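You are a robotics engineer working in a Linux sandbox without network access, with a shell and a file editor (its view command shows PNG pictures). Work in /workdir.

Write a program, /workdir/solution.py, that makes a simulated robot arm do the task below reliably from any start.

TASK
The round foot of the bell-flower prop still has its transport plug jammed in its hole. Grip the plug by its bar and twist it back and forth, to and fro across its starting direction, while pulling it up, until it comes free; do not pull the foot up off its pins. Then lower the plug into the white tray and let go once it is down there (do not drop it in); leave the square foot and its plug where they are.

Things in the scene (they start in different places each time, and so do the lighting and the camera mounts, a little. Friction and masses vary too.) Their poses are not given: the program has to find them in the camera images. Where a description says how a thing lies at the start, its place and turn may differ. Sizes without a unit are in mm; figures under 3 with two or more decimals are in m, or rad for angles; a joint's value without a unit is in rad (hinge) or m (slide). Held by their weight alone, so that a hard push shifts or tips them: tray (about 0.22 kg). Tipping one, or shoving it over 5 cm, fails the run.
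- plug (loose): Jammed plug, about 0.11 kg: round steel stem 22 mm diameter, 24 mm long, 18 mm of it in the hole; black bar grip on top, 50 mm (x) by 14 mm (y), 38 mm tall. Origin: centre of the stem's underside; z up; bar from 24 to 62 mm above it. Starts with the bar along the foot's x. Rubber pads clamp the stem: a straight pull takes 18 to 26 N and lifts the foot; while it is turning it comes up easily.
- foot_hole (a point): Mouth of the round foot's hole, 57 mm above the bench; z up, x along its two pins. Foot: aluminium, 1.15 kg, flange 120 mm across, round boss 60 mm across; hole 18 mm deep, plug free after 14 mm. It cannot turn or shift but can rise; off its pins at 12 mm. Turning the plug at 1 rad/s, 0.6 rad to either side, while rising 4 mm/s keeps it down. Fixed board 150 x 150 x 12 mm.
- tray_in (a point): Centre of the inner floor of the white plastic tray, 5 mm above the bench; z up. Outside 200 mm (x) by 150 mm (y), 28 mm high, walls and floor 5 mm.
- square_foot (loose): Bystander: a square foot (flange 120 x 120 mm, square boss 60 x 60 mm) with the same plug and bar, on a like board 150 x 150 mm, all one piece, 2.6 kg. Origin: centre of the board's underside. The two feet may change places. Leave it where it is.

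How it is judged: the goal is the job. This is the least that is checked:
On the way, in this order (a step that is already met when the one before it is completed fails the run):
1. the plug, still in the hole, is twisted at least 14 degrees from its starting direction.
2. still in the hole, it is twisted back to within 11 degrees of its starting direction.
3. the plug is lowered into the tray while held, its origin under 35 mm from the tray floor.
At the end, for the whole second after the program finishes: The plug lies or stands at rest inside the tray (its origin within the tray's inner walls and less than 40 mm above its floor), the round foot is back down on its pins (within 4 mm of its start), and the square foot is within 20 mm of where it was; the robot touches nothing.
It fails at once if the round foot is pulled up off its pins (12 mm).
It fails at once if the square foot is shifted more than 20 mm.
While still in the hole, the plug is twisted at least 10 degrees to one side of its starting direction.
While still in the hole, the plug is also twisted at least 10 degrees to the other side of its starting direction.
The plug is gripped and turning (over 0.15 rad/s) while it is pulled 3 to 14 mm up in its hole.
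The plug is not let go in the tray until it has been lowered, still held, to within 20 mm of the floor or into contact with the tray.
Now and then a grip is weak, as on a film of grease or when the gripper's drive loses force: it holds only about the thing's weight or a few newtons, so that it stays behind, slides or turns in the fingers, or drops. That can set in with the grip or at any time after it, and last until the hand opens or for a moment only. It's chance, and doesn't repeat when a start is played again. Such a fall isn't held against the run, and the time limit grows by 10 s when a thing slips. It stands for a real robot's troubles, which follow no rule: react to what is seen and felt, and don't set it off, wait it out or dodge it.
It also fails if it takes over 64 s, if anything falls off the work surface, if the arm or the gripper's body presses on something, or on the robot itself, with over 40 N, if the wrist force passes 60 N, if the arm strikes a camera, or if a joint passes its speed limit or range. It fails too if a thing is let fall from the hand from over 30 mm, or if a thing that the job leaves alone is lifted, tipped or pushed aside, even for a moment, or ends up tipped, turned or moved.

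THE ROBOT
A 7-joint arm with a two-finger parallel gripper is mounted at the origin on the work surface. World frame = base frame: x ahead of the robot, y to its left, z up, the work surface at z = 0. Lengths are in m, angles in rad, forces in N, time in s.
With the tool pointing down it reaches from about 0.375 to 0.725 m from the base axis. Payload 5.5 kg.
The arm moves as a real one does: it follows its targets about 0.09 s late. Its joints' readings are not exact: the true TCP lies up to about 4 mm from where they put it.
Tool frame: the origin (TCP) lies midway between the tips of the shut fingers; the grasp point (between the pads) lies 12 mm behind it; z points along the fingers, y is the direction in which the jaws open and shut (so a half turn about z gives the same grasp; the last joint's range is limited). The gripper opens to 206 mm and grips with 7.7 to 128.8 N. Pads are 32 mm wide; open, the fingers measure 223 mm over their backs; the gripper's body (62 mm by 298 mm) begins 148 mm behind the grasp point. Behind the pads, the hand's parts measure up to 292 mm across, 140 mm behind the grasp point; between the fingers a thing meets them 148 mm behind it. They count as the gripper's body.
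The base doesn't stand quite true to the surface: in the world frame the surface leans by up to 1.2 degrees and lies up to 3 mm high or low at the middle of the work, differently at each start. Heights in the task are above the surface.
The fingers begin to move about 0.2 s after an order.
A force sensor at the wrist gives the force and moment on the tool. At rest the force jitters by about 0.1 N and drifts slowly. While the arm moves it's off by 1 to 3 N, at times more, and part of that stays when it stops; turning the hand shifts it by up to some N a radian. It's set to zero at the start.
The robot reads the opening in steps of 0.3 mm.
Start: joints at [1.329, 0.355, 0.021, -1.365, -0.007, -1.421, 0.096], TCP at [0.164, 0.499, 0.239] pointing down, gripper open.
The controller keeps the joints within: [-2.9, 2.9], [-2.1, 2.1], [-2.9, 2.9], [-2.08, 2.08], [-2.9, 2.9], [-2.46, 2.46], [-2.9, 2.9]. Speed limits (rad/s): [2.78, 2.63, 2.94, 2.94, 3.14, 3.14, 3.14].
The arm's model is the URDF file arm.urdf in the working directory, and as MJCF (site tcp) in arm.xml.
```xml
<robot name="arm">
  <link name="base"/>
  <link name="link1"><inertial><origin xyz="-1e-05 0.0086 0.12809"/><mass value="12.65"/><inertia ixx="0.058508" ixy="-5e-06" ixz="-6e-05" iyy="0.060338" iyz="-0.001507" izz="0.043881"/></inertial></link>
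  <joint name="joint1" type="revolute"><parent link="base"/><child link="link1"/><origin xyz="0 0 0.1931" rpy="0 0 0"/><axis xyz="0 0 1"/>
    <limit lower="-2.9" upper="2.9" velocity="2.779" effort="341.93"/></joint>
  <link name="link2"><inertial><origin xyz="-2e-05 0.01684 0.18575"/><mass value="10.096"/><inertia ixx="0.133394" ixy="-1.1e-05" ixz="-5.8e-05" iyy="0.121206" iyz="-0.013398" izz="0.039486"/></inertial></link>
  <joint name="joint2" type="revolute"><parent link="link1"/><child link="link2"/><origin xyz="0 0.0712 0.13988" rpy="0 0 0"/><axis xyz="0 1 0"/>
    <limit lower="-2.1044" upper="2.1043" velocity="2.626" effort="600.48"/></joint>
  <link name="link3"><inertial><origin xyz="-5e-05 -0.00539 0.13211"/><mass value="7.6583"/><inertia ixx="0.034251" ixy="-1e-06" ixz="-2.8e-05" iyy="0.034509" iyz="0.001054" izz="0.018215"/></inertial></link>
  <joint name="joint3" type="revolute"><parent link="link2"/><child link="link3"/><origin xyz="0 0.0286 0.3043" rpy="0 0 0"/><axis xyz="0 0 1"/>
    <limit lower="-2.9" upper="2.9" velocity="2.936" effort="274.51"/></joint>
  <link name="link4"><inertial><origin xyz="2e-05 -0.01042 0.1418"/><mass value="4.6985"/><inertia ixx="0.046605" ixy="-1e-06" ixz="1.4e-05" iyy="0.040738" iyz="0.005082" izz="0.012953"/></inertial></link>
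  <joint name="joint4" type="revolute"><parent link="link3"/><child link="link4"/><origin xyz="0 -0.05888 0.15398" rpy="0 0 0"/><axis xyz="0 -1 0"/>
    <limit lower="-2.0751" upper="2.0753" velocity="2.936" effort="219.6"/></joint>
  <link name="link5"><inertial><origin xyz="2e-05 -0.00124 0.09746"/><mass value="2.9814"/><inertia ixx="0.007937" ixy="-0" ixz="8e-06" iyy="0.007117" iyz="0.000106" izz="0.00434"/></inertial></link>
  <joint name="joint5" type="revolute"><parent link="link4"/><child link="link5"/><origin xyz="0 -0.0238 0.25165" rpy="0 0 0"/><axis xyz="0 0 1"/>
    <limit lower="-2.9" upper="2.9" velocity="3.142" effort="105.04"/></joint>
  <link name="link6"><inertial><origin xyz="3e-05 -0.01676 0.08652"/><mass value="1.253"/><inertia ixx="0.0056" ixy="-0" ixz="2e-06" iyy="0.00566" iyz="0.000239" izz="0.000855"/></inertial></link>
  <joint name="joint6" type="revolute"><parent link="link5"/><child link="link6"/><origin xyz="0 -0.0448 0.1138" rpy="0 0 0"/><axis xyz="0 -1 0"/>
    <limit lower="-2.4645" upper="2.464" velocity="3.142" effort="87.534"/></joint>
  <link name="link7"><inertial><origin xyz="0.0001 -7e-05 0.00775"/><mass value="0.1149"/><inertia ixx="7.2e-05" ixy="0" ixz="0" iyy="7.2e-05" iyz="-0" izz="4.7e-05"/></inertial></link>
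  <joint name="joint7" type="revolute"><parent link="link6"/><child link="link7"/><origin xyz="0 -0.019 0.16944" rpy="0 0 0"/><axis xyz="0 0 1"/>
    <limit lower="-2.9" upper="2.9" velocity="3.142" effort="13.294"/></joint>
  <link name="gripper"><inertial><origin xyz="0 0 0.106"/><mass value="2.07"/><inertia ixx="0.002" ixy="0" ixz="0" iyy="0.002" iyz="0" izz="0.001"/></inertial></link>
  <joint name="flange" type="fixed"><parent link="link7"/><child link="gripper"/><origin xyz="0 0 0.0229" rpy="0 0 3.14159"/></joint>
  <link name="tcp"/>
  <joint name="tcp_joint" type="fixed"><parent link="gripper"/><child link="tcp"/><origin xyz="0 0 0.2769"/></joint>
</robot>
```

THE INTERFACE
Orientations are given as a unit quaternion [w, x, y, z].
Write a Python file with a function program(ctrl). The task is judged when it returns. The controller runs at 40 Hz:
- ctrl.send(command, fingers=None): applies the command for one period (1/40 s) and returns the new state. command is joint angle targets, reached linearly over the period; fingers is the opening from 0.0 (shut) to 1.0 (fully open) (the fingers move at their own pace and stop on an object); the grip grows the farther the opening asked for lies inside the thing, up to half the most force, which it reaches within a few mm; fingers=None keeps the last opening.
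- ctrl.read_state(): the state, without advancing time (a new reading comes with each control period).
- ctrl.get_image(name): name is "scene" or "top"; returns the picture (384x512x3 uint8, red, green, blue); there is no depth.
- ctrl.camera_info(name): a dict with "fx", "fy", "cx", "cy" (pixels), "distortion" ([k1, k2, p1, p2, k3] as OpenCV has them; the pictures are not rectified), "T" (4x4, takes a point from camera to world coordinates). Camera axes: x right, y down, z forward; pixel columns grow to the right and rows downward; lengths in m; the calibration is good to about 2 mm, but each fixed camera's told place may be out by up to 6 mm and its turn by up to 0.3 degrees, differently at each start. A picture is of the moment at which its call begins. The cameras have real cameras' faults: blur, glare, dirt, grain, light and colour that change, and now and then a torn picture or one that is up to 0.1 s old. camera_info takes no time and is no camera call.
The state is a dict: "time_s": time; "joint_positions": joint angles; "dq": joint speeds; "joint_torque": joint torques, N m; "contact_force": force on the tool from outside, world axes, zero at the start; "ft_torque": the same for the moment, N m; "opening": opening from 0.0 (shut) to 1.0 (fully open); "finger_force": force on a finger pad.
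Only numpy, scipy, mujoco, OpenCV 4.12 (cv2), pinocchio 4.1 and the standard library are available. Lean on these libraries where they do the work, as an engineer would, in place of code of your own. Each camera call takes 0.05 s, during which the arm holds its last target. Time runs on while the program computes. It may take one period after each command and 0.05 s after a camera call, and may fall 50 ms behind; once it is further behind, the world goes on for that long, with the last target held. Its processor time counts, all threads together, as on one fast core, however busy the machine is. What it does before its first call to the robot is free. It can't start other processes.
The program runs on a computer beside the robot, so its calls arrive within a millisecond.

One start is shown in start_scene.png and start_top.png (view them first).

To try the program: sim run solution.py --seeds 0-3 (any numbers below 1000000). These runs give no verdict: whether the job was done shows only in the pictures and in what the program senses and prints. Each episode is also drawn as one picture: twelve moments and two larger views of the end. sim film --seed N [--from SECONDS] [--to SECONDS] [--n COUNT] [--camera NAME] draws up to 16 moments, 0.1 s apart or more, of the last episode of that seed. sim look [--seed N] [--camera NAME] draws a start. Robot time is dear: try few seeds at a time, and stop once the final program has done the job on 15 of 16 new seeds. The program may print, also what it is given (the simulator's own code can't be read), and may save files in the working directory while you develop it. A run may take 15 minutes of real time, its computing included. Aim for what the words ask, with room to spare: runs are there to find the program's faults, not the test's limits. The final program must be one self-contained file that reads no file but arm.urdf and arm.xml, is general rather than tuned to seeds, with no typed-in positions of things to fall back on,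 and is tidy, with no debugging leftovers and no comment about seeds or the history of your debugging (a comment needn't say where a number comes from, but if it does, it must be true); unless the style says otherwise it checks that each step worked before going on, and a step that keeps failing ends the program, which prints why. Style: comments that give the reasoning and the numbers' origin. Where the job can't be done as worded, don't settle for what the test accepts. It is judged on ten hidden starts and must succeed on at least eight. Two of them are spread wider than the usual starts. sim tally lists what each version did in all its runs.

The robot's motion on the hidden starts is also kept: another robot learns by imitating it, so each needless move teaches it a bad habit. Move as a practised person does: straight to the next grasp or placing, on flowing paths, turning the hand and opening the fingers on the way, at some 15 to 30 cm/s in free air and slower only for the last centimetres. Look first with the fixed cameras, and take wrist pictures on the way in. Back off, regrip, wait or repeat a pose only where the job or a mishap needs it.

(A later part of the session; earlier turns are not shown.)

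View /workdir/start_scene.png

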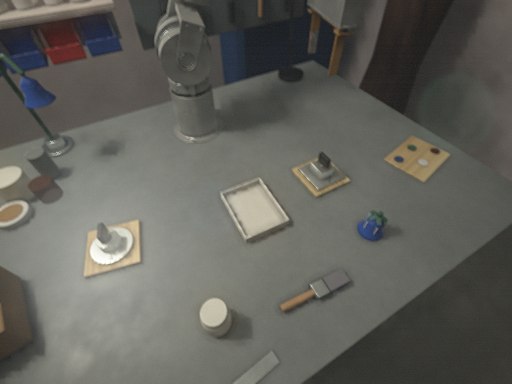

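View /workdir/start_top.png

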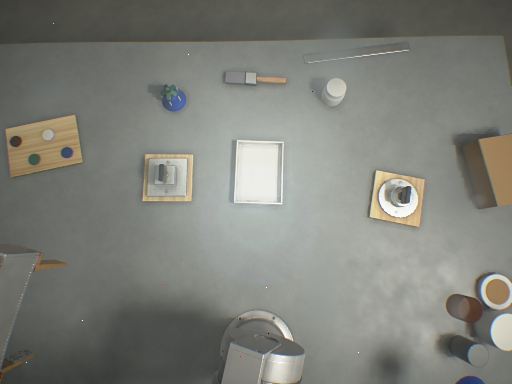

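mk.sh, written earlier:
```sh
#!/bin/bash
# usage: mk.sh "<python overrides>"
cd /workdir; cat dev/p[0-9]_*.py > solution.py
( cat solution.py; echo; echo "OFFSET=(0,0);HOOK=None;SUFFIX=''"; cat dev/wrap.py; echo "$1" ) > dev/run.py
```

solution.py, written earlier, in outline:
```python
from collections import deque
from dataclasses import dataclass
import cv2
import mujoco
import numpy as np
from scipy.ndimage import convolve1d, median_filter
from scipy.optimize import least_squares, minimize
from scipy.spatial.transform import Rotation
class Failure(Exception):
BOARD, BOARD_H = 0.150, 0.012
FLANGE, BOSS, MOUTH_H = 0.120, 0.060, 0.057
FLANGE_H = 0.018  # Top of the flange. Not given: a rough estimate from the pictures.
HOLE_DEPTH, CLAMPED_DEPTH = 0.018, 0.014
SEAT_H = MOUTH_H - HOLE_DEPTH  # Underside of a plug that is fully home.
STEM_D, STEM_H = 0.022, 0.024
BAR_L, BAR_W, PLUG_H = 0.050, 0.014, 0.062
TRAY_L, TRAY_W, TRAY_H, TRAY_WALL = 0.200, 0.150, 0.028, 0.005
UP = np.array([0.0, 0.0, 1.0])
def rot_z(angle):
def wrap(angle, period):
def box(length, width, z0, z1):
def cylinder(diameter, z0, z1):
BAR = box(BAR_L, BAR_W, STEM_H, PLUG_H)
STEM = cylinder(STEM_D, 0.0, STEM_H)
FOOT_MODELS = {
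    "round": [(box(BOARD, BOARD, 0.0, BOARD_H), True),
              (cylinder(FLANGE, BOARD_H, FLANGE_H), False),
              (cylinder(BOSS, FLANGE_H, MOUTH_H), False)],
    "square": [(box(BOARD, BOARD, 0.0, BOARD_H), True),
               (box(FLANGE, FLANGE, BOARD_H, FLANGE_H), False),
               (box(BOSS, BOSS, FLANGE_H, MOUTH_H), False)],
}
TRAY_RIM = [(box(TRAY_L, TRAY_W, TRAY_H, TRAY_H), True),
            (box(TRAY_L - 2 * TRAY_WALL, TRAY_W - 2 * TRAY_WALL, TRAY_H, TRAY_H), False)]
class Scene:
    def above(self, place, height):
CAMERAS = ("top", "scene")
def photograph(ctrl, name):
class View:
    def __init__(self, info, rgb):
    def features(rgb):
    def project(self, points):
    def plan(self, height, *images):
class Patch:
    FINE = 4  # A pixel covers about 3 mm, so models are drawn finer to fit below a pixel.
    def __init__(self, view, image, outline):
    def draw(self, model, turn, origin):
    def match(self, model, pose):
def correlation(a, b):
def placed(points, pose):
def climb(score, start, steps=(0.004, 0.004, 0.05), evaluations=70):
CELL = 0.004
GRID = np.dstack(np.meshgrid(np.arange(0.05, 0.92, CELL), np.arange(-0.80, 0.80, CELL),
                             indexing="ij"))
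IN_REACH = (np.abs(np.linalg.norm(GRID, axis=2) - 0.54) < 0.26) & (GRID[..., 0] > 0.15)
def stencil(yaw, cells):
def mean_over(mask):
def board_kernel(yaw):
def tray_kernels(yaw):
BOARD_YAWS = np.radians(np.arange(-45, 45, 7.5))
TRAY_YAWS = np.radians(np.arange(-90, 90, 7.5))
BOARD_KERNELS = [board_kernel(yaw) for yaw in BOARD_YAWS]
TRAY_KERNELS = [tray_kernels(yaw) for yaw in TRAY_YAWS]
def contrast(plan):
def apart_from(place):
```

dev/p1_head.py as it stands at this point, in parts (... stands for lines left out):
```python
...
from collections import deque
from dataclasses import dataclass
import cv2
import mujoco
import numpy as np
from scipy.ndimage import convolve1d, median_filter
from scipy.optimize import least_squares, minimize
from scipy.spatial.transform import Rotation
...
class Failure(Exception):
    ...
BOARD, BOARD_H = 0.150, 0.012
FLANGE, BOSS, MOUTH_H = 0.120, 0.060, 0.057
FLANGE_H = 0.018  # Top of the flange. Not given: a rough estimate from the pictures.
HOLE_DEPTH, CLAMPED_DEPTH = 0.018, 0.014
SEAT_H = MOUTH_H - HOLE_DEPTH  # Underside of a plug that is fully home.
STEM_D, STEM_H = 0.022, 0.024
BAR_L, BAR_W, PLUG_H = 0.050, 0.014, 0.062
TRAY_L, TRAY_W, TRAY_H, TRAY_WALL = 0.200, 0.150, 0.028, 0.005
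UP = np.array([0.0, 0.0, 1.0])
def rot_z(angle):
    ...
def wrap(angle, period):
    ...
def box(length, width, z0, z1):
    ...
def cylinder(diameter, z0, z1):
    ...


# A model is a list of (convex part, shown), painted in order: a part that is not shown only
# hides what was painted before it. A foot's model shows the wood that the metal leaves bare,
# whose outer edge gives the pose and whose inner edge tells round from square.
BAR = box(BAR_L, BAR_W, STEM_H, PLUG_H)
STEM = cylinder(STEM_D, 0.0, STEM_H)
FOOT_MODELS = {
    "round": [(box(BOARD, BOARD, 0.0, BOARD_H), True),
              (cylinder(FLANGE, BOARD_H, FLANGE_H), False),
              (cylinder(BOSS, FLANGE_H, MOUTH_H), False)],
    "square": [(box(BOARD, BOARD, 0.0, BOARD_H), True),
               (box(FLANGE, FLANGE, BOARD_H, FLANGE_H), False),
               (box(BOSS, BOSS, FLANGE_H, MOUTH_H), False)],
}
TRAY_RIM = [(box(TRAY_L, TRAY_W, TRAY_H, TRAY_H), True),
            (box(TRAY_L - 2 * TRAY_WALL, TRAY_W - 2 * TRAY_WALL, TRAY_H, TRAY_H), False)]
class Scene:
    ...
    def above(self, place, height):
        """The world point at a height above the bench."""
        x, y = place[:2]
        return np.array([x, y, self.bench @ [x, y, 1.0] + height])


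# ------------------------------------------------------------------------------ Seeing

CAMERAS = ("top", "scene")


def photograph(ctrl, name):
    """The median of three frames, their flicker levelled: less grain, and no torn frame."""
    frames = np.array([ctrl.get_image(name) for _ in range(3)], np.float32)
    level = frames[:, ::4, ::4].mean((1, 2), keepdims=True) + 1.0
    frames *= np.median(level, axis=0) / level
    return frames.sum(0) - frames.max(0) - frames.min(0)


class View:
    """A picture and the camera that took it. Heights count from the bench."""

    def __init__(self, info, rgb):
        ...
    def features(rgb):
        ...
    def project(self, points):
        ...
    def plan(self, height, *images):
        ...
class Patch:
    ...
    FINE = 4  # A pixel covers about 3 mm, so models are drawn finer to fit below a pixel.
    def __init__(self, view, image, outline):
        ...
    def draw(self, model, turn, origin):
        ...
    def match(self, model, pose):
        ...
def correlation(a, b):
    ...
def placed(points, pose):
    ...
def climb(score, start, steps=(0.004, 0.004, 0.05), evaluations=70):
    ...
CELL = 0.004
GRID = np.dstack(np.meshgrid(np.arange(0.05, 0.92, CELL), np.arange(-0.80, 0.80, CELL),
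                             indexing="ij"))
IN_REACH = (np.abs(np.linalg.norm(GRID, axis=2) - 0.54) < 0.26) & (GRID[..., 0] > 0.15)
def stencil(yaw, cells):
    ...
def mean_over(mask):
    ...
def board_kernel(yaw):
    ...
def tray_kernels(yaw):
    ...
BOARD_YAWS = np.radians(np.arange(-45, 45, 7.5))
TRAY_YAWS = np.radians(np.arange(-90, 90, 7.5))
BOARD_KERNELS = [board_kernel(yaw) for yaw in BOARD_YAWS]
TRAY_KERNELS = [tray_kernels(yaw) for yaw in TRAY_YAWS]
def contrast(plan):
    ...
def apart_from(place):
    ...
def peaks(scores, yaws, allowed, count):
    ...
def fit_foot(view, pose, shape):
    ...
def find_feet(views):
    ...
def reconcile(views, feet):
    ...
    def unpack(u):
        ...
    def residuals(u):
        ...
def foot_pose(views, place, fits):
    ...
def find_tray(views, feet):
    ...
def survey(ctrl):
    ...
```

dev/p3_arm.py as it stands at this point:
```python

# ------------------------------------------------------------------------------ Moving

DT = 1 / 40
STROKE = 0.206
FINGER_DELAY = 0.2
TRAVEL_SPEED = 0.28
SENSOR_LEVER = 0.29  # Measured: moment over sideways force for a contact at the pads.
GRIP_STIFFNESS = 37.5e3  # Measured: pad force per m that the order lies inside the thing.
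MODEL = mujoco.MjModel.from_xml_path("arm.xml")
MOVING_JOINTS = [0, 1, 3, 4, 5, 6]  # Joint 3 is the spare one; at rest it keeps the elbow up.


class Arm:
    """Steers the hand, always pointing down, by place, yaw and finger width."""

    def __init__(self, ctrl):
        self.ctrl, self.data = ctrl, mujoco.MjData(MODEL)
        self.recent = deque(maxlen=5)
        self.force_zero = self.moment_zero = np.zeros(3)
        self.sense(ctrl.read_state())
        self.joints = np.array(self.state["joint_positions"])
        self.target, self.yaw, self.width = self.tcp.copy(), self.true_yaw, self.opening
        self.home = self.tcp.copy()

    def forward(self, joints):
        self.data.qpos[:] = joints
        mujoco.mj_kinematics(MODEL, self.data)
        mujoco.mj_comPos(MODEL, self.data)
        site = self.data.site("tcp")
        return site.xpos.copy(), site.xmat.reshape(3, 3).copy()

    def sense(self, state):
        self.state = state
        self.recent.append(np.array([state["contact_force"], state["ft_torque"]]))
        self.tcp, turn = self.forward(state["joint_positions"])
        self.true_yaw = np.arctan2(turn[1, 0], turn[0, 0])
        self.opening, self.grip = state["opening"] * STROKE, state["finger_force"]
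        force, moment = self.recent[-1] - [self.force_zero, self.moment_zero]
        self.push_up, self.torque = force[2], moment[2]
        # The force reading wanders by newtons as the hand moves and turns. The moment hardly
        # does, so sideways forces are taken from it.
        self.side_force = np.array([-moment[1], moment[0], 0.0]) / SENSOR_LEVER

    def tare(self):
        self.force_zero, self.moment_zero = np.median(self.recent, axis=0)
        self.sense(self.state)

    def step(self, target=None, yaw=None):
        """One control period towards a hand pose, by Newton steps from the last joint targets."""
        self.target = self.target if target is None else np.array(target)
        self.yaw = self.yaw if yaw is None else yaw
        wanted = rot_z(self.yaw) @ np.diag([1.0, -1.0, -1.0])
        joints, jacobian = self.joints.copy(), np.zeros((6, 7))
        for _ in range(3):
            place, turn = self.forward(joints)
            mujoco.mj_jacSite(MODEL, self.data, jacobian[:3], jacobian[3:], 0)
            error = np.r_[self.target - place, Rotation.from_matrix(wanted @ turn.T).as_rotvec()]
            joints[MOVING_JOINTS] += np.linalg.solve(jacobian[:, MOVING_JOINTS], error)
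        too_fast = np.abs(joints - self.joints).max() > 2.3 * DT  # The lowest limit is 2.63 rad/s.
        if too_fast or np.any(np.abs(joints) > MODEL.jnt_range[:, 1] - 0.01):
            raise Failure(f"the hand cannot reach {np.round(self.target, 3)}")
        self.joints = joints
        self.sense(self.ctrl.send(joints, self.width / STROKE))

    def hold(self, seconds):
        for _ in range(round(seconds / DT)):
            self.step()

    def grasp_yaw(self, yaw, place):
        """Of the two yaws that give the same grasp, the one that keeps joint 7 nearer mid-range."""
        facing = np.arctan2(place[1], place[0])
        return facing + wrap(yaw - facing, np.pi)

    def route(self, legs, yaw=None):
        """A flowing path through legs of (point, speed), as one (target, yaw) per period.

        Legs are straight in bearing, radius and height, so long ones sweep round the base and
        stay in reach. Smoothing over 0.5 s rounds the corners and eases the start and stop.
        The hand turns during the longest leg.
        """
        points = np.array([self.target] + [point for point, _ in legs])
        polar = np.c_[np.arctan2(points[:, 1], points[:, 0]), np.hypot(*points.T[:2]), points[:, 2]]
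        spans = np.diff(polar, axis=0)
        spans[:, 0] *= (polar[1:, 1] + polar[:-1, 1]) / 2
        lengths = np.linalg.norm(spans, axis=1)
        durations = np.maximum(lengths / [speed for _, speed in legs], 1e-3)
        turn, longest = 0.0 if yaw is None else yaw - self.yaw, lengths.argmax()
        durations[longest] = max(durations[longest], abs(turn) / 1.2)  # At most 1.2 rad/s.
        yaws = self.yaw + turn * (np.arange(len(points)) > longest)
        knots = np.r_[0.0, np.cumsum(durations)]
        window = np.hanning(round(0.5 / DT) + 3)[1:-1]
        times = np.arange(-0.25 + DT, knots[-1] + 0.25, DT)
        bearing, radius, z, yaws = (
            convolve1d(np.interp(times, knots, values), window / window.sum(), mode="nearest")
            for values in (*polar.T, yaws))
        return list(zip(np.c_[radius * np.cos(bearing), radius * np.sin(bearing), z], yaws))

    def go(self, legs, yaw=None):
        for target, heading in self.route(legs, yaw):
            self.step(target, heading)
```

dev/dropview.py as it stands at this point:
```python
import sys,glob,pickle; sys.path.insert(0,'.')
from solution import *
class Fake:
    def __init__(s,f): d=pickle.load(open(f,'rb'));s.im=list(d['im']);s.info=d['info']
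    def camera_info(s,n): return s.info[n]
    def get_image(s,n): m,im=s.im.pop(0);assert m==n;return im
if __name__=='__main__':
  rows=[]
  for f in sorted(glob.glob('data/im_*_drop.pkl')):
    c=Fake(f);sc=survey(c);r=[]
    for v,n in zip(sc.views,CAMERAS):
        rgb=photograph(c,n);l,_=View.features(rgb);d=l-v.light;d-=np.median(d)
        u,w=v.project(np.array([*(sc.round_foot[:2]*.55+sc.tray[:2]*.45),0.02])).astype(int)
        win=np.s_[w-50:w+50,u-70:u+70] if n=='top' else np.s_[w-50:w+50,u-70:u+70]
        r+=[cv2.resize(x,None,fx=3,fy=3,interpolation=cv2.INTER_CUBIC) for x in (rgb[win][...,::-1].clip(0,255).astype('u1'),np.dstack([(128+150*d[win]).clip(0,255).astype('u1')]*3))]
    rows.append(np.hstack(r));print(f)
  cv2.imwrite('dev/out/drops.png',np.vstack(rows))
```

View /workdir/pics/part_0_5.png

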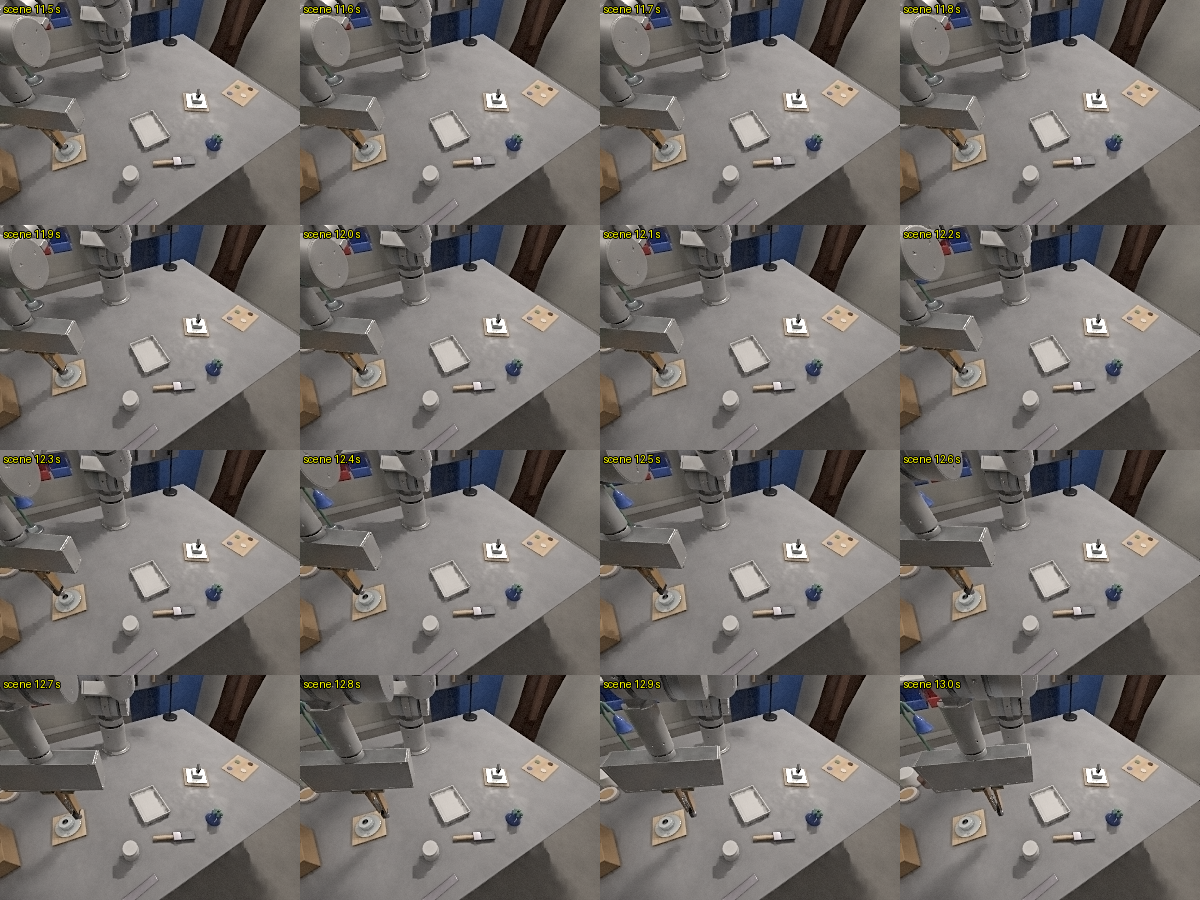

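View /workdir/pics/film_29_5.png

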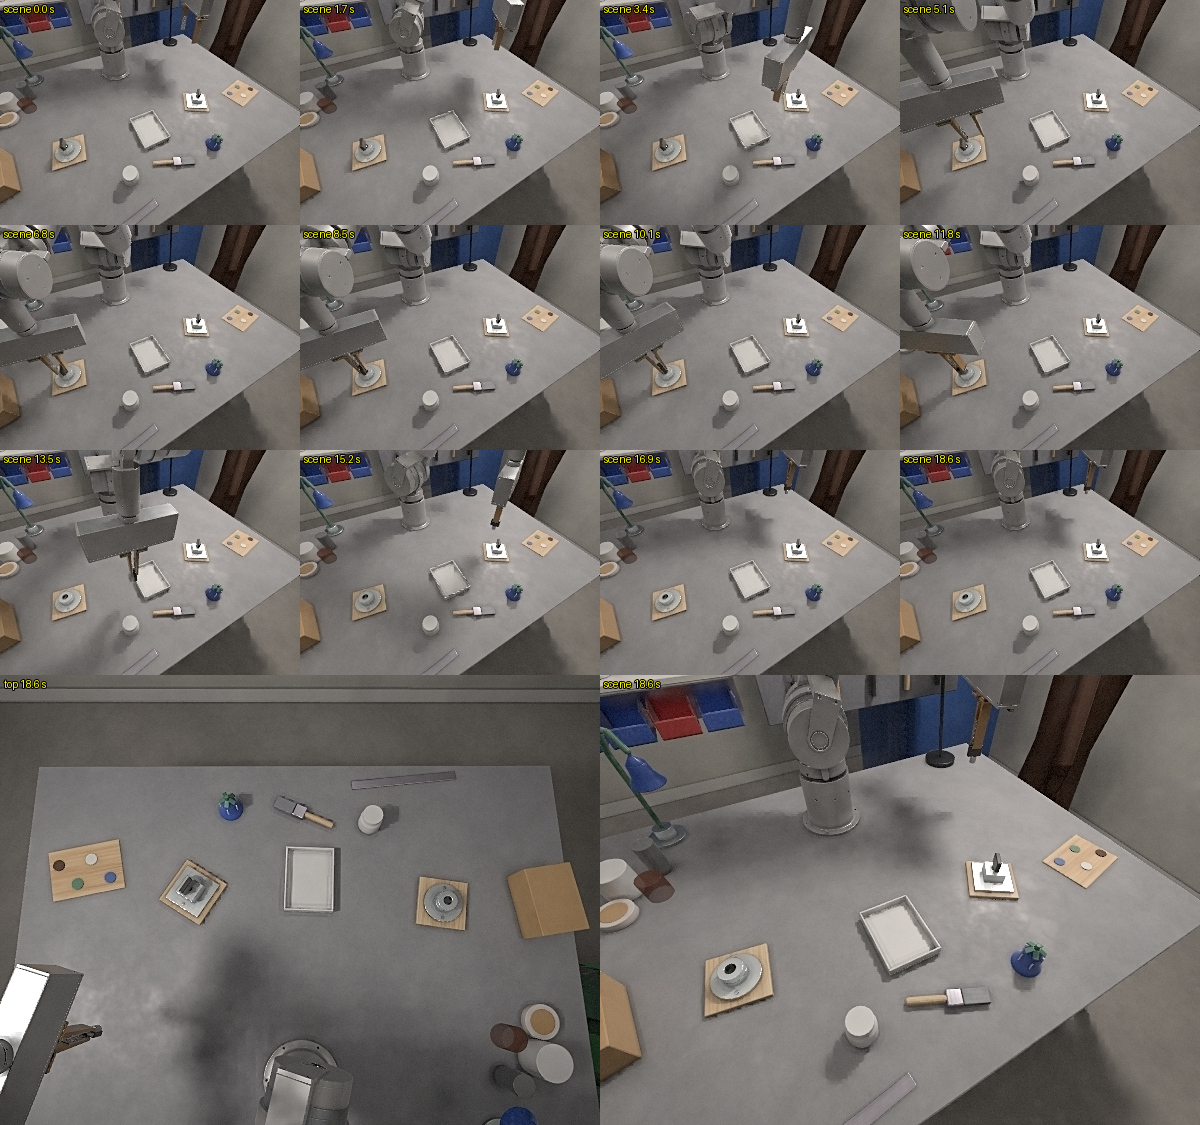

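```bash
cd /workdir; python3 - <<'E'
p='dev/p1_head.py';s=open(p).read()
s=s.replace('''        return np.array([x, y, self.bench @ [x, y, 1.0] + height])
''','''        return np.array([x, y, self.bench @ [x, y, 1.0] + height])

    def relief(self, points, margin=0.0):
        """Height of the tray and the feet under each point, their outlines grown by margin."""
        def outside(pose, length, width):
            local = (points[:, :2] - pose[:2]) @ rot_z(pose[2])[:2, :2]
            return (np.abs(local) - [length / 2, width / 2]).max(1)

        radius = np.linalg.norm(points[:, :2] - self.round_foot[:2], axis=1)
        tray = outside(self.tray, TRAY_L, TRAY_W)
        parts = [(tray, TRAY_WALL),
                 (np.abs(tray + TRAY_WALL / 2) - TRAY_WALL / 2, TRAY_H),
                 (outside(self.round_foot, BOARD, BOARD), BOARD_H),
                 (radius - FLANGE / 2, FLANGE_H),
                 (radius - BOSS / 2, MOUTH_H),
                 (outside(self.square_foot, BOARD, BOARD), BOARD_H),
                 (outside(self.square_foot, FLANGE, FLANGE), FLANGE_H),
                 (outside(self.square_foot, BOSS, BOSS), SEAT_H + PLUG_H)]
        return np.max([height * (distance < margin) for distance, height in parts], axis=0)
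''')
open(p,'w').write(s)
p='dev/p3_arm.py';s=open(p).read()
s=s.replace("        self.home = self.tcp.copy()\n","        self.velocity = np.zeros(3)\n        self.home, self.home_yaw = self.target, self.yaw\n")
s=s.replace("""        self.target = self.target if target is None else np.array(target)
""","""        target = self.target if target is None else np.array(target)
        self.target, self.velocity = target, (target - self.target) / DT
""")
a=s.index("        Legs are straight");b=s.index("    def go(")
s=s[:a]+'''        Legs are straight in bearing, radius and height, so long ones sweep round the base and
        stay in reach. Smoothing over 0.5 s rounds the corners, eases the stop, and blends in
        the speed that the hand already has. The hand turns during the longest leg.
        """
        blend = 0.25
        coast = blend * np.maximum(self.velocity, [-np.inf, -np.inf, 0.0])  # Never downward.
        points = np.array([self.target - coast, self.target + coast] + [p for p, _ in legs])
        polar = np.c_[np.arctan2(points[:, 1], points[:, 0]), np.hypot(*points.T[:2]), points[:, 2]]
        spans = np.diff(polar[1:], axis=0)
        spans[:, 0] *= (polar[2:, 1] + polar[1:-1, 1]) / 2
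        lengths = np.linalg.norm(spans, axis=1)
        durations = np.maximum(lengths / [speed for _, speed in legs], 1e-3)
        turn, longest = 0.0 if yaw is None else yaw - self.yaw, lengths.argmax()
        durations[longest] = max(durations[longest], abs(turn) / 1.2)  # At most 1.2 rad/s.
        yaws = self.yaw + turn * (np.arange(len(points)) > longest + 1)
        knots = np.cumsum(np.r_[-blend, 2 * blend, durations])
        lead = round(blend / DT)
        window = np.hanning(2 * lead + 3)[1:-1]
        times = np.arange(-blend, knots[-1] + blend, DT)
        bearing, radius, z, yaws = (
            convolve1d(np.interp(times, knots, values), window / window.sum(), mode="nearest")
            for values in (*polar.T, yaws))
        targets = np.c_[radius * np.cos(bearing), radius * np.sin(bearing), z]
        return list(zip(targets, yaws))[lead + 1:]

'''+s[b:]
s=s.replace('''    def grasp_yaw(self, yaw, place):
        """Of the two yaws that give the same grasp, the one that keeps joint 7 nearer mid-range."""
        facing = np.arctan2(place[1], place[0])
        return facing + wrap(yaw - facing, np.pi)

''','')
s+='''
def grasp_yaw(yaw, place):
    """Of the two yaws that give the same grasp, the one that keeps joint 7 nearer mid-range."""
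    facing = np.arctan2(place[1], place[0])
    return facing + wrap(yaw - facing, np.pi)

'''.replace('\ndef','\ndef',1)
open(p,'w').write(s)
E
cat > dev/p2_fallen.py <<'E'

def changes(ctrl, scene, name):
    """A camera's first view, and how much darker (in log brightness) each pixel has got since."""
    view = scene.views[CAMERAS.index(name)]
    # The plug is painted out of the first picture, so that it shows if it is back in the hole.
    seated = view.project(placed(np.vstack([BAR, STEM]) + SEAT_H * UP, scene.round_foot))
    mask = np.zeros(view.light.shape, np.uint8)
    cv2.fillConvexPoly(mask, cv2.convexHull(np.round(seated).astype(np.int32)), 1)
    mask = cv2.dilate(mask, np.ones((3, 3))) > 0
    before = view.light.copy()
    before[mask] = np.median(before[(cv2.dilate(mask.astype(np.uint8), np.ones((9, 9))) > 0) & ~mask])
    darker = before - View.features(photograph(ctrl, name))[0]
    return view, contrast(darker)


def plug_seen_in_tray(ctrl, scene):
    """Whether something dark has appeared in the tray. The arm hides it from the top camera."""
    view, darker = changes(ctrl, scene, "scene")
    inside = placed(box(TRAY_L - 0.02, TRAY_W - 0.02, TRAY_WALL, PLUG_H), scene.tray)
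    patch = Patch(view, cv2.GaussianBlur(darker, (0, 0), 1.5), inside)
    return patch.values.max() > 0.25  # Measured: the bar takes off 0.5 or more.


# The ways a plug comes to rest: upright, on its head, flat, and on the end of its bar.
RESTING_TURNS = Rotation.from_euler("xy", [[0, 0], [180, 0], [90, 0], [0, 60]], degrees=True)
BAR_CENTRE = (STEM_H + PLUG_H) / 2 * UP


def find_fallen_plug(ctrl, scene):
    """The plug's (turn, origin) over the bench, from what changed since the first look."""
    views, darkers = zip(*(changes(ctrl, scene, name) for name in CAMERAS))
    # The bar is where both cameras' lines of sight meet a new dark spot of its size.
    spots = [cv2.GaussianBlur(darker.clip(0, 0.8), (0, 0), 2.5) for darker in darkers]
    heights = np.arange(0.01, 0.105, 0.01)
    plans = np.array([[view.plan(h, spot)[0] for view, spot in zip(views, spots)] for h in heights])
    both = (plans.min(1) + 0.25 * plans.sum(1)) * IN_REACH
    level, i, j = np.unravel_index(both.argmax(), both.shape)
    centre = np.array([*GRID[i, j], heights[level]])

    outline = box(0.11, 0.11, -0.02, 0.04) + centre
    patches = [Patch(view, darker, outline) for view, darker in zip(views, darkers)]
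    for patch in patches:
        patch.values = np.minimum(patch.values, np.percentile(patch.values, 98))

    def match(turn, middle):
        """The bar makes the picture darker; the shiny stem changes it either way."""
        origin, total = middle - turn @ BAR_CENTRE, 0.0
        for patch in patches:
            stem_in_front = (patch.view.eye - origin) @ turn[:, 2] < STEM_H
            bar = patch.draw([(BAR, True)] + [(STEM, False)] * int(stem_in_front), turn, origin)
            whole = patch.draw([(BAR, True), (STEM, True)], turn, origin)
            total += correlation(bar, patch.values) + correlation(whole, np.abs(patch.values) ** 0.5)
        return total / (2 * len(patches))

    def refine(turn):
        def pose(u):
            return Rotation.from_rotvec(u[3:]).as_matrix() @ turn, centre + u[:3]
        # A slight price on tilt keeps a plug level unless the pictures show it leaning.
        best, score = climb(lambda u: match(*pose(u)) - 0.05 * u[3:5] @ u[3:5], np.zeros(6),
                            [0.005] * 3 + [0.2] * 3, 200)
        return score, *pose(best)

    starts = [max((rot_z(yaw) @ rest for yaw in np.arange(8) * np.pi / 8 + half_turn),
                  key=lambda turn: match(turn, centre))
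              for rest in RESTING_TURNS.as_matrix() for half_turn in (0.0, np.pi)]
    starts.sort(key=lambda turn: -match(turn, centre))
    score, turn, middle = max((refine(turn) for turn in starts[:6]), key=lambda fit: fit[0])
    print("fallen", round(score, 2), both.max().round(2), centre.round(3), middle.round(3), turn[:, 2].round(2), turn[:, 0].round(2))
    return (turn, middle - turn @ BAR_CENTRE) if score > 0.45 else None

E
cat > dev/t2.py <<'E'
import sys,glob,time; sys.path[:0]=['.','dev']
from solution import *
from dropview import Fake
import copy
ims=[]
for f in sorted(glob.glob('data/im_*_drop*.pkl')):
    c=Fake(f);sc=survey(c)
    if len(c.im)<6: continue
    c2=copy.deepcopy(c);t=time.process_time();r=find_fallen_plug(c,sc);print(f,time.process_time()-t)
    if r is None: continue
    R,o=r
    if 'plan_pick' in globals(): print('    ',plan_pick(sc,R,o))
    for v,n in zip(sc.views,CAMERAS):
        rgb=photograph(c2,n);u=v.project(o+R@BAR_CENTRE).astype(int)-20
        im=cv2.resize(rgb[u[1]:u[1]+40,u[0]:u[0]+40,::-1].clip(0,255).astype('u1'),None,fx=7,fy=7,interpolation=cv2.INTER_CUBIC)
        for P,col in((BAR,(0,0,255)),(STEM,(0,255,0))): cv2.polylines(im,[cv2.convexHull(((v.project(P@R.T+o)-u+.5)*7).astype('i4'))],1,col)
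        ims.append(im)
while len(ims)%6: ims.append(ims[0]*0)
cv2.imwrite('dev/out/drops.png',np.vstack([np.hstack(ims[i:i+6]) for i in range(0,len(ims),6)]))
E
dev/mk.sh ""; python3 dev/t2.py
```

View /workdir/dev/out/drops.png

```text
fallen 0.83 0.84 [0.526 0.152 0.01 ] [0.523 0.166 0.002] [-0.99  0.16  0.01] [-0.16 -0.98 -0.09]
data/im_33343_drop.pkl 0.4612142080000001
fallen 0.88 0.97 [0.722 0.212 0.01 ] [0.722 0.209 0.003] [-0.89  0.46  0.  ] [-0.46 -0.89 -0.01]
data/im_43865_drop.pkl 0.436325278
fallen 0.9 1.04 [ 0.446 -0.024  0.01 ] [ 0.442 -0.022  0.007] [-0.14  0.99  0.07] [-0.99 -0.14  0.03]
data/im_47308_drop.pkl 0.3930752710000003
fallen 0.84 0.81 [ 0.674 -0.132  0.01 ] [ 0.668 -0.123 -0.003] [ 0.47  0.87 -0.13] [-0.88  0.47 -0.07]
data/im_57394_drop.pkl 0.41487973
fallen 0.76 0.73 [0.566 0.2   0.01 ] [ 0.579  0.191 -0.   ] [ 0.89 -0.45  0.  ] [ 0.45  0.89 -0.1 ]
data/im_94017_drop.pkl 0.4415554799999999
fallen 0.35 0.66 [ 0.506 -0.444  0.05 ] [ 0.514 -0.45   0.06 ] [-0.03 -0.1  -0.99] [ 0.81 -0.58  0.03]
data/im_94754_drop.pkl 0.5630035269999993
```

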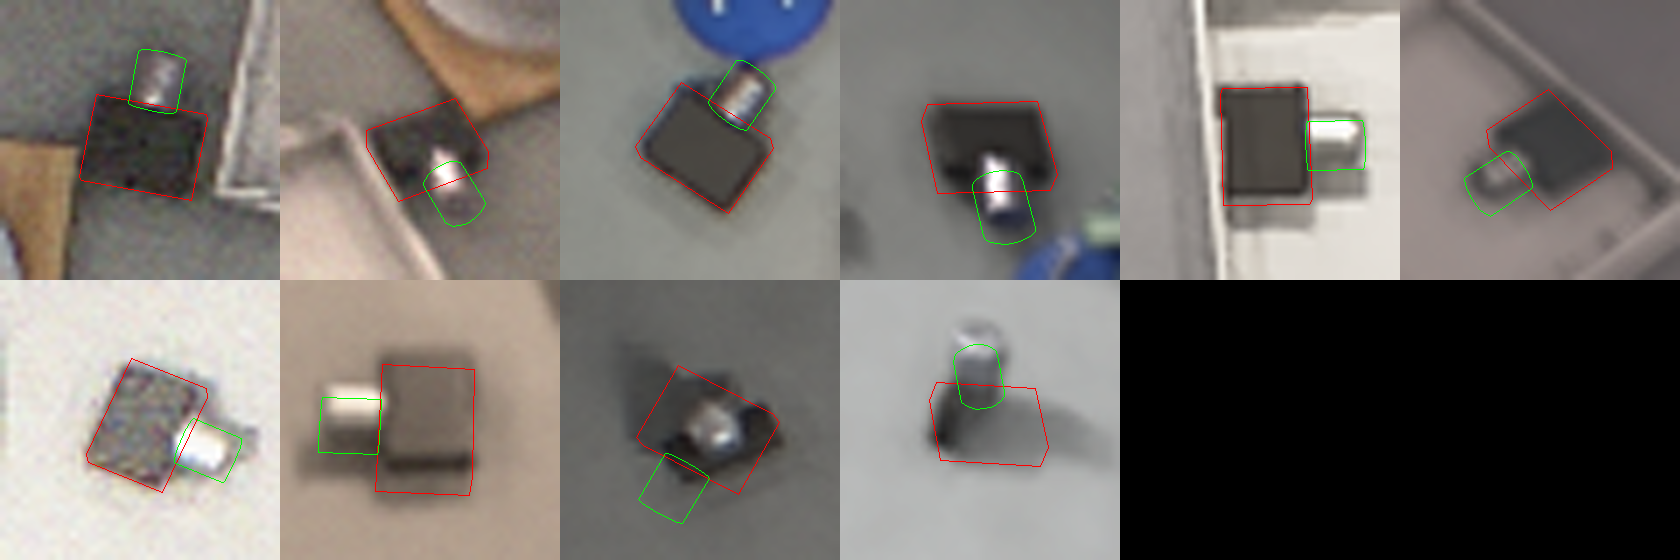

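```bash
cd /workdir; python3 - <<'E'
p='dev/p2_fallen.py';s=open(p).read()
a=s.index("# The ways a plug")
s=s[:a]+'''# The ways a plug comes to rest: upright, on its head, flat, and on the end of its bar.
RESTING_TURNS = Rotation.from_euler("xy", [[0, 0], [180, 0], [90, 0], [0, 60]], degrees=True)


def locate_dark_spot(views, darkers):
    """The point where both cameras' lines of sight meet a new dark spot of the bar's size."""
    spots = [cv2.GaussianBlur(darker.clip(0, 0.8), (0, 0), 2.5) for darker in darkers]
    heights = np.arange(0.01, 0.105, 0.01)
    plans = np.array([[view.plan(h, spot)[0] for view, spot in zip(views, spots)] for h in heights])
    both = (plans.min(1) + 0.25 * plans.sum(1)) * IN_REACH  # One view may be partly blocked.
    level, i, j = np.unravel_index(both.argmax(), both.shape)
    return np.array([*GRID[i, j], heights[level]])


def find_fallen_plug(ctrl, scene):
    """The plug's (turn, origin) over the bench, from what changed since the first look."""
    views, darkers = zip(*(changes(ctrl, scene, name) for name in CAMERAS))
    spot = locate_dark_spot(views, darkers)
    outline = box(0.11, 0.11, -0.02, 0.05) + spot
    patches = [Patch(view, darker, outline) for view, darker in zip(views, darkers)]

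    def sharp(patch, values):
        """Shadows are as dark as the bar but have softer borders, so fine detail counts most."""
        image = values.reshape(patch.size[::-1])
        return (image - 0.85 * cv2.GaussianBlur(image, (0, 0), 2.0)).ravel()

    seen = [sharp(patch, patch.values) for patch in patches]

    def rest(turn, u):
        """The plug shifted and turned by u, then let down on what lies under it."""
        turn = Rotation.from_rotvec(u[2:]).as_matrix() @ turn
        origin = (spot - turn @ BAR_CENTRE + [u[0], u[1], 0.0]) * [1, 1, 0]
        corners = PLUG @ turn.T + origin
        return turn, origin + np.max(scene.relief(corners, -0.003) - corners[:, 2]) * UP

    def match(turn, origin):
        """The black bar darkens the picture; the shiny stem stands out a little the other way."""
        total = 0.0
        for patch, values in zip(patches, seen):
            parts = [(STEM, 0.0), (BAR, 1.0)]
            stem_in_front = (patch.view.eye - origin) @ turn[:, 2] < STEM_H
            bar = patch.draw(parts[::-1] if stem_in_front else parts[1:], turn, origin)
            stem = patch.draw([(STEM, 1.0)] + [(BAR, 0.0)] * int(not stem_in_front), turn, origin)
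            total += correlation(sharp(patch, bar - STEMW * stem), values)
        return total / len(patches)

    def refine(turn, steps, evaluations):
        # A slight price on tilt keeps a plug level unless the pictures show it leaning.
        u, score = climb(lambda u: match(*rest(turn, u)) - 0.1 * u[2:4] @ u[2:4], np.zeros(5),
                         steps, evaluations)
        return score, turn, u

    turns = [rot_z(yaw) @ turn for turn in RESTING_TURNS.as_matrix() for yaw in np.arange(8) * np.pi / 4]
    rough = sorted((refine(turn, [0.007, 0.007, 0.01, 0.01, 0.3], 25) for turn in turns), key=lambda fit: -fit[0])
    fits = []
    for _, turn, u in rough[:5]:
        fits.append((*climb(lambda u: match(*rest(turn, u)) - 0.1 * u[2:4] @ u[2:4], u, [0.003, 0.003, 0.2, 0.2, 0.15], 120), turn))
    u, score, turn = max(fits, key=lambda fit: fit[1])
    print("fallen", np.round([f[1] for f in fits], 2), [rest(f[2], f[0])[0][:, 2].round(1).tolist() for f in fits])
    return rest(turn, u) if score > 0.35 else None

STEMW = 0.15
'''
open(p,'w').write(s)
p='dev/p1_head.py';s=open(p).read()
s=s.replace("FOOT_MODELS = {","PLUG = np.vstack([BAR, STEM])\nBAR_CENTRE = (STEM_H + PLUG_H) / 2 * UP\nFOOT_MODELS = {")
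open(p,'w').write(s)
E
dev/mk.sh ""; python3 dev/t2.py
```

View /workdir/dev/out/drops.png

```text
fallen [0.54 0.54 0.54 0.43 0.43] [[-1.0, 0.2, -0.1], [-1.0, 0.2, -0.1], [-1.0, 0.2, -0.1], [1.0, -0.2, -0.0], [1.0, -0.2, -0.1]]
data/im_33343_drop.pkl 0.713101464
fallen [0.59 0.59 0.59 0.48 0.48] [[-0.9, 0.5, -0.1], [-0.8, 0.5, -0.1], [-0.8, 0.5, -0.1], [0.9, -0.5, -0.0], [0.9, -0.5, -0.0]]
data/im_43865_drop.pkl 0.7601647730000001
fallen [0.7  0.69 0.7  0.69 0.69] [[0.2, -1.0, -0.1], [-0.2, 1.0, -0.0], [0.2, -1.0, -0.1], [-0.2, 1.0, -0.1], [0.2, -1.0, -0.1]]
data/im_47308_drop.pkl 0.7190189770000002
fallen [0.58 0.62 0.38 0.34 0.3 ] [[-0.4, -0.9, -0.1], [0.4, 0.9, -0.1], [0.9, -0.5, -0.1], [1.0, 0.2, -0.1], [-1.0, -0.0, -0.0]]
data/im_57394_drop.pkl 0.7444626349999997
fallen [0.48 0.49 0.49 0.41 0.43] [[0.8, 0.7, -0.0], [-0.8, -0.6, -0.1], [-0.8, -0.6, -0.1], [-0.8, 0.6, 0.0], [0.6, -0.8, -0.1]]
data/im_94017_drop.pkl 0.7264290889999989
fallen [0.47 0.47 0.29 0.34 0.34] [[-0.0, -0.2, -1.0], [-0.0, -0.2, -1.0], [0.6, -0.6, 0.5], [-0.1, 0.2, 1.0], [-0.1, 0.2, 1.0]]
data/im_94754_drop.pkl 0.7838267620000003
```

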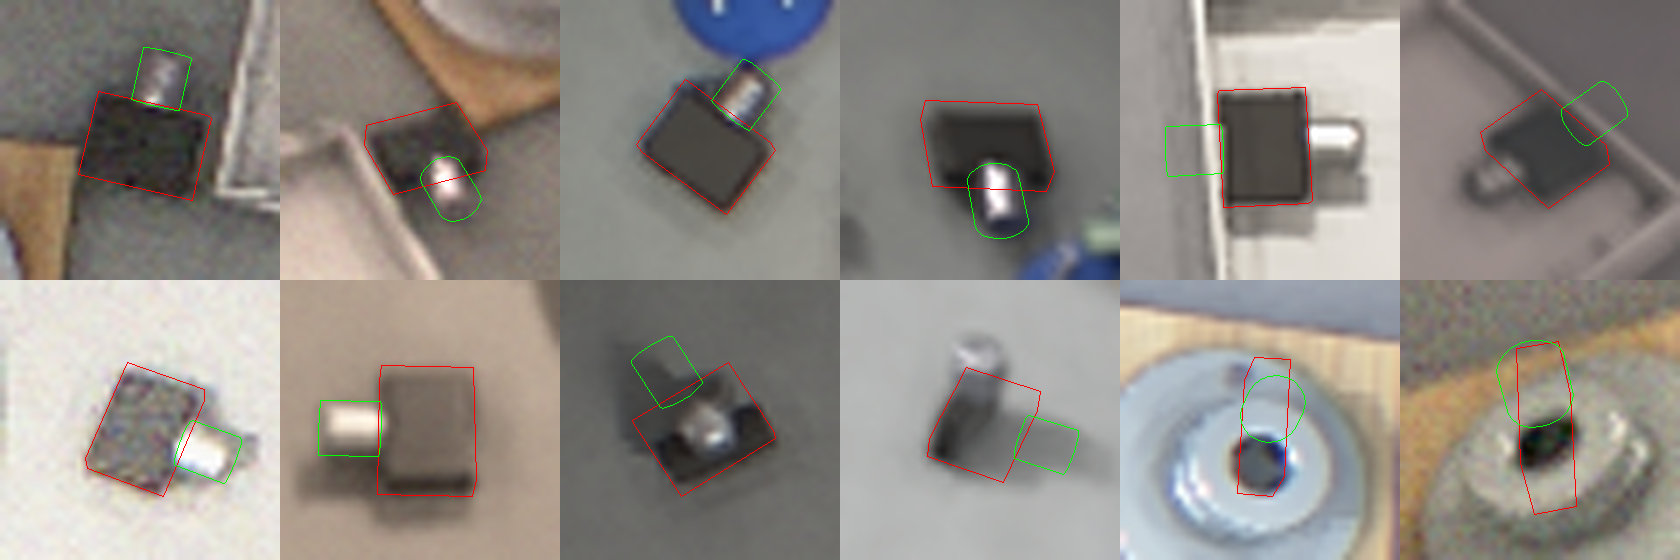

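```bash
cd /workdir; python3 - <<'E'
p='dev/p2_fallen.py';s=open(p).read()
s=s.replace('''    darker = before - View.features(photograph(ctrl, name))[0]
    return view, contrast(darker)
''','''    return view, contrast(before - View.features(photograph(ctrl, name))[0])
''')
a=s.index("    # The plug is painted out");b=s.index("    return view, contrast")
s=s[:a]+'''    # The plug is painted out of the first picture, so that it shows if it is back on the foot.
    outline = view.project(placed(PLUG + SEAT_H * UP, scene.round_foot))
    mask = np.zeros(view.light.shape, np.uint8)
    cv2.fillConvexPoly(mask, cv2.convexHull(np.round(outline).astype(np.int32)), 1)
    plug, around = (cv2.dilate(mask, np.ones((n, n))) > 0 for n in (3, 9))
    before = np.where(plug, np.median(view.light[around & ~plug]), view.light)
'''+s[b:]
a=s.index("def find_fallen_plug")
s=s[:a]+'''class PlugPatch(Patch):
    """Scores a pose of the plug against what changed in one picture.

    Shadows are nearly as dark as the bar but have softer borders, so fine detail counts most.
    The shiny stem may be lighter or darker than the bench, but always brings new edges.
    """

    def __init__(self, view, darker, outline):
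        super().__init__(view, darker, outline)
        slope = np.hypot(*np.gradient(cv2.GaussianBlur(self.image(self.values), (0, 0), 0.7)))
        self.edges = np.sqrt(cv2.GaussianBlur(slope, (0, 0), 0.7)).ravel()
        self.detail = self.sharpen(self.values)

    def image(self, values):
        return values.reshape(self.size[::-1])

    def sharpen(self, values):
        return values - 0.85 * cv2.GaussianBlur(self.image(values), (0, 0), 2.0).ravel()

    def score(self, turn, origin):
        stem_in_front = (self.view.eye - origin) @ turn[:, 2] < STEM_H
        bar = self.draw([(BAR, True)], turn, origin)
        stem = self.draw([(STEM, True)], turn, origin)
        black = bar * (1 - stem) if stem_in_front else bar
        new_edges = np.maximum(stem, 4 * bar * (1 - bar))
        return (correlation(self.sharpen(black), self.detail) + correlation(new_edges, self.edges)) / 2


def find_fallen_plug(ctrl, scene):
    """The plug's (turn, origin) over the bench, from what changed since the first look."""
    views, darkers = zip(*(changes(ctrl, scene, name) for name in CAMERAS))
    spot = locate_dark_spot(views, darkers)
    outline = box(0.11, 0.11, -0.02, 0.06) + spot
    patches = [PlugPatch(view, darker, outline) for view, darker in zip(views, darkers)]

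    def pose(resting, u):
        """A resting plug shifted by u[:2], turned by u[2:] and let down on what is under it."""
        turn = Rotation.from_rotvec(u[2:]).as_matrix() @ resting
        origin = (spot - turn @ BAR_CENTRE + [u[0], u[1], 0.0]) * [1, 1, 0]
        corners = PLUG @ turn.T + origin
        return turn, origin + np.max(scene.relief(corners, -0.003) - corners[:, 2]) * UP

    def fit(resting, u, steps, evaluations):
        def score(u):  # A slight price on tilt keeps it level unless the pictures show a lean.
            turn, origin = pose(resting, u)
            return np.mean([patch.score(turn, origin) for patch in patches]) - 0.1 * u[2:4] @ u[2:4]
        return resting, *climb(score, u, steps, evaluations)

    # Every way of resting gets its own search, as a wrong one often leads at the rough stage.
    fits = []
    for resting, yaws in RESTING:
        rough = [fit(rot_z(yaw) @ resting, np.zeros(5), [0.008, 0.008, 0.01, 0.01, 0.3], 30)
                 for yaw in yaws]
        fits += [fit(turn, u, [0.004, 0.004, 0.2, 0.2, 0.2], 110)
                 for turn, u, _ in sorted(rough, key=lambda found: -found[2])[:2]]
    resting, u, score = max(fits, key=lambda found: found[2])
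    print("fallen", np.round([f[2] for f in fits], 2), pose(resting, u)[0][:, 2].round(2))
    return pose(resting, u) if score > 0.4 else None

'''
s=s.replace('''RESTING_TURNS = Rotation.from_euler("xy", [[0, 0], [180, 0], [90, 0], [0, 60]], degrees=True)''','''RESTING = [(Rotation.from_euler("xy", tilt, degrees=True).as_matrix(), np.radians(range(0, span, 45)))
           for tilt, span in (([0, 0], 180), ([180, 0], 180), ([90, 0], 360), ([0, 60], 360))]''')
open(p,'w').write(s)
E
dev/mk.sh ""; python3 dev/t2.py
```

View /workdir/dev/out/drops.png

```text
fallen [0.38 0.38 0.34 0.34 0.6  0.61 0.38 0.38] [-0.97  0.22 -0.1 ]
data/im_33343_drop.pkl 0.754507
fallen [0.41 0.38 0.4  0.35 0.67 0.67 0.43 0.42] [-0.84  0.54 -0.11]
data/im_43865_drop.pkl 0.7727815869999999
fallen [0.33 0.33 0.39 0.38 0.69 0.69 0.47 0.47] [-0.17  0.99 -0.04]
data/im_47308_drop.pkl 0.7601251420000006
fallen [0.32 0.32 0.35 0.36 0.65 0.65 0.45 0.45] [ 0.43  0.9  -0.11]
data/im_57394_drop.pkl 0.7850939719999994
fallen [0.42 0.38 0.68 0.67 0.49 0.47 0.46 0.43] [-0.03  0.01 -1.  ]
data/im_94017_drop.pkl 0.7846350120000007
fallen [0.46 0.41 0.45 0.45 0.29 0.25 0.35 0.35] [-0.04  0.22  0.97]
data/im_94754_drop.pkl 0.8461802160000005
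```

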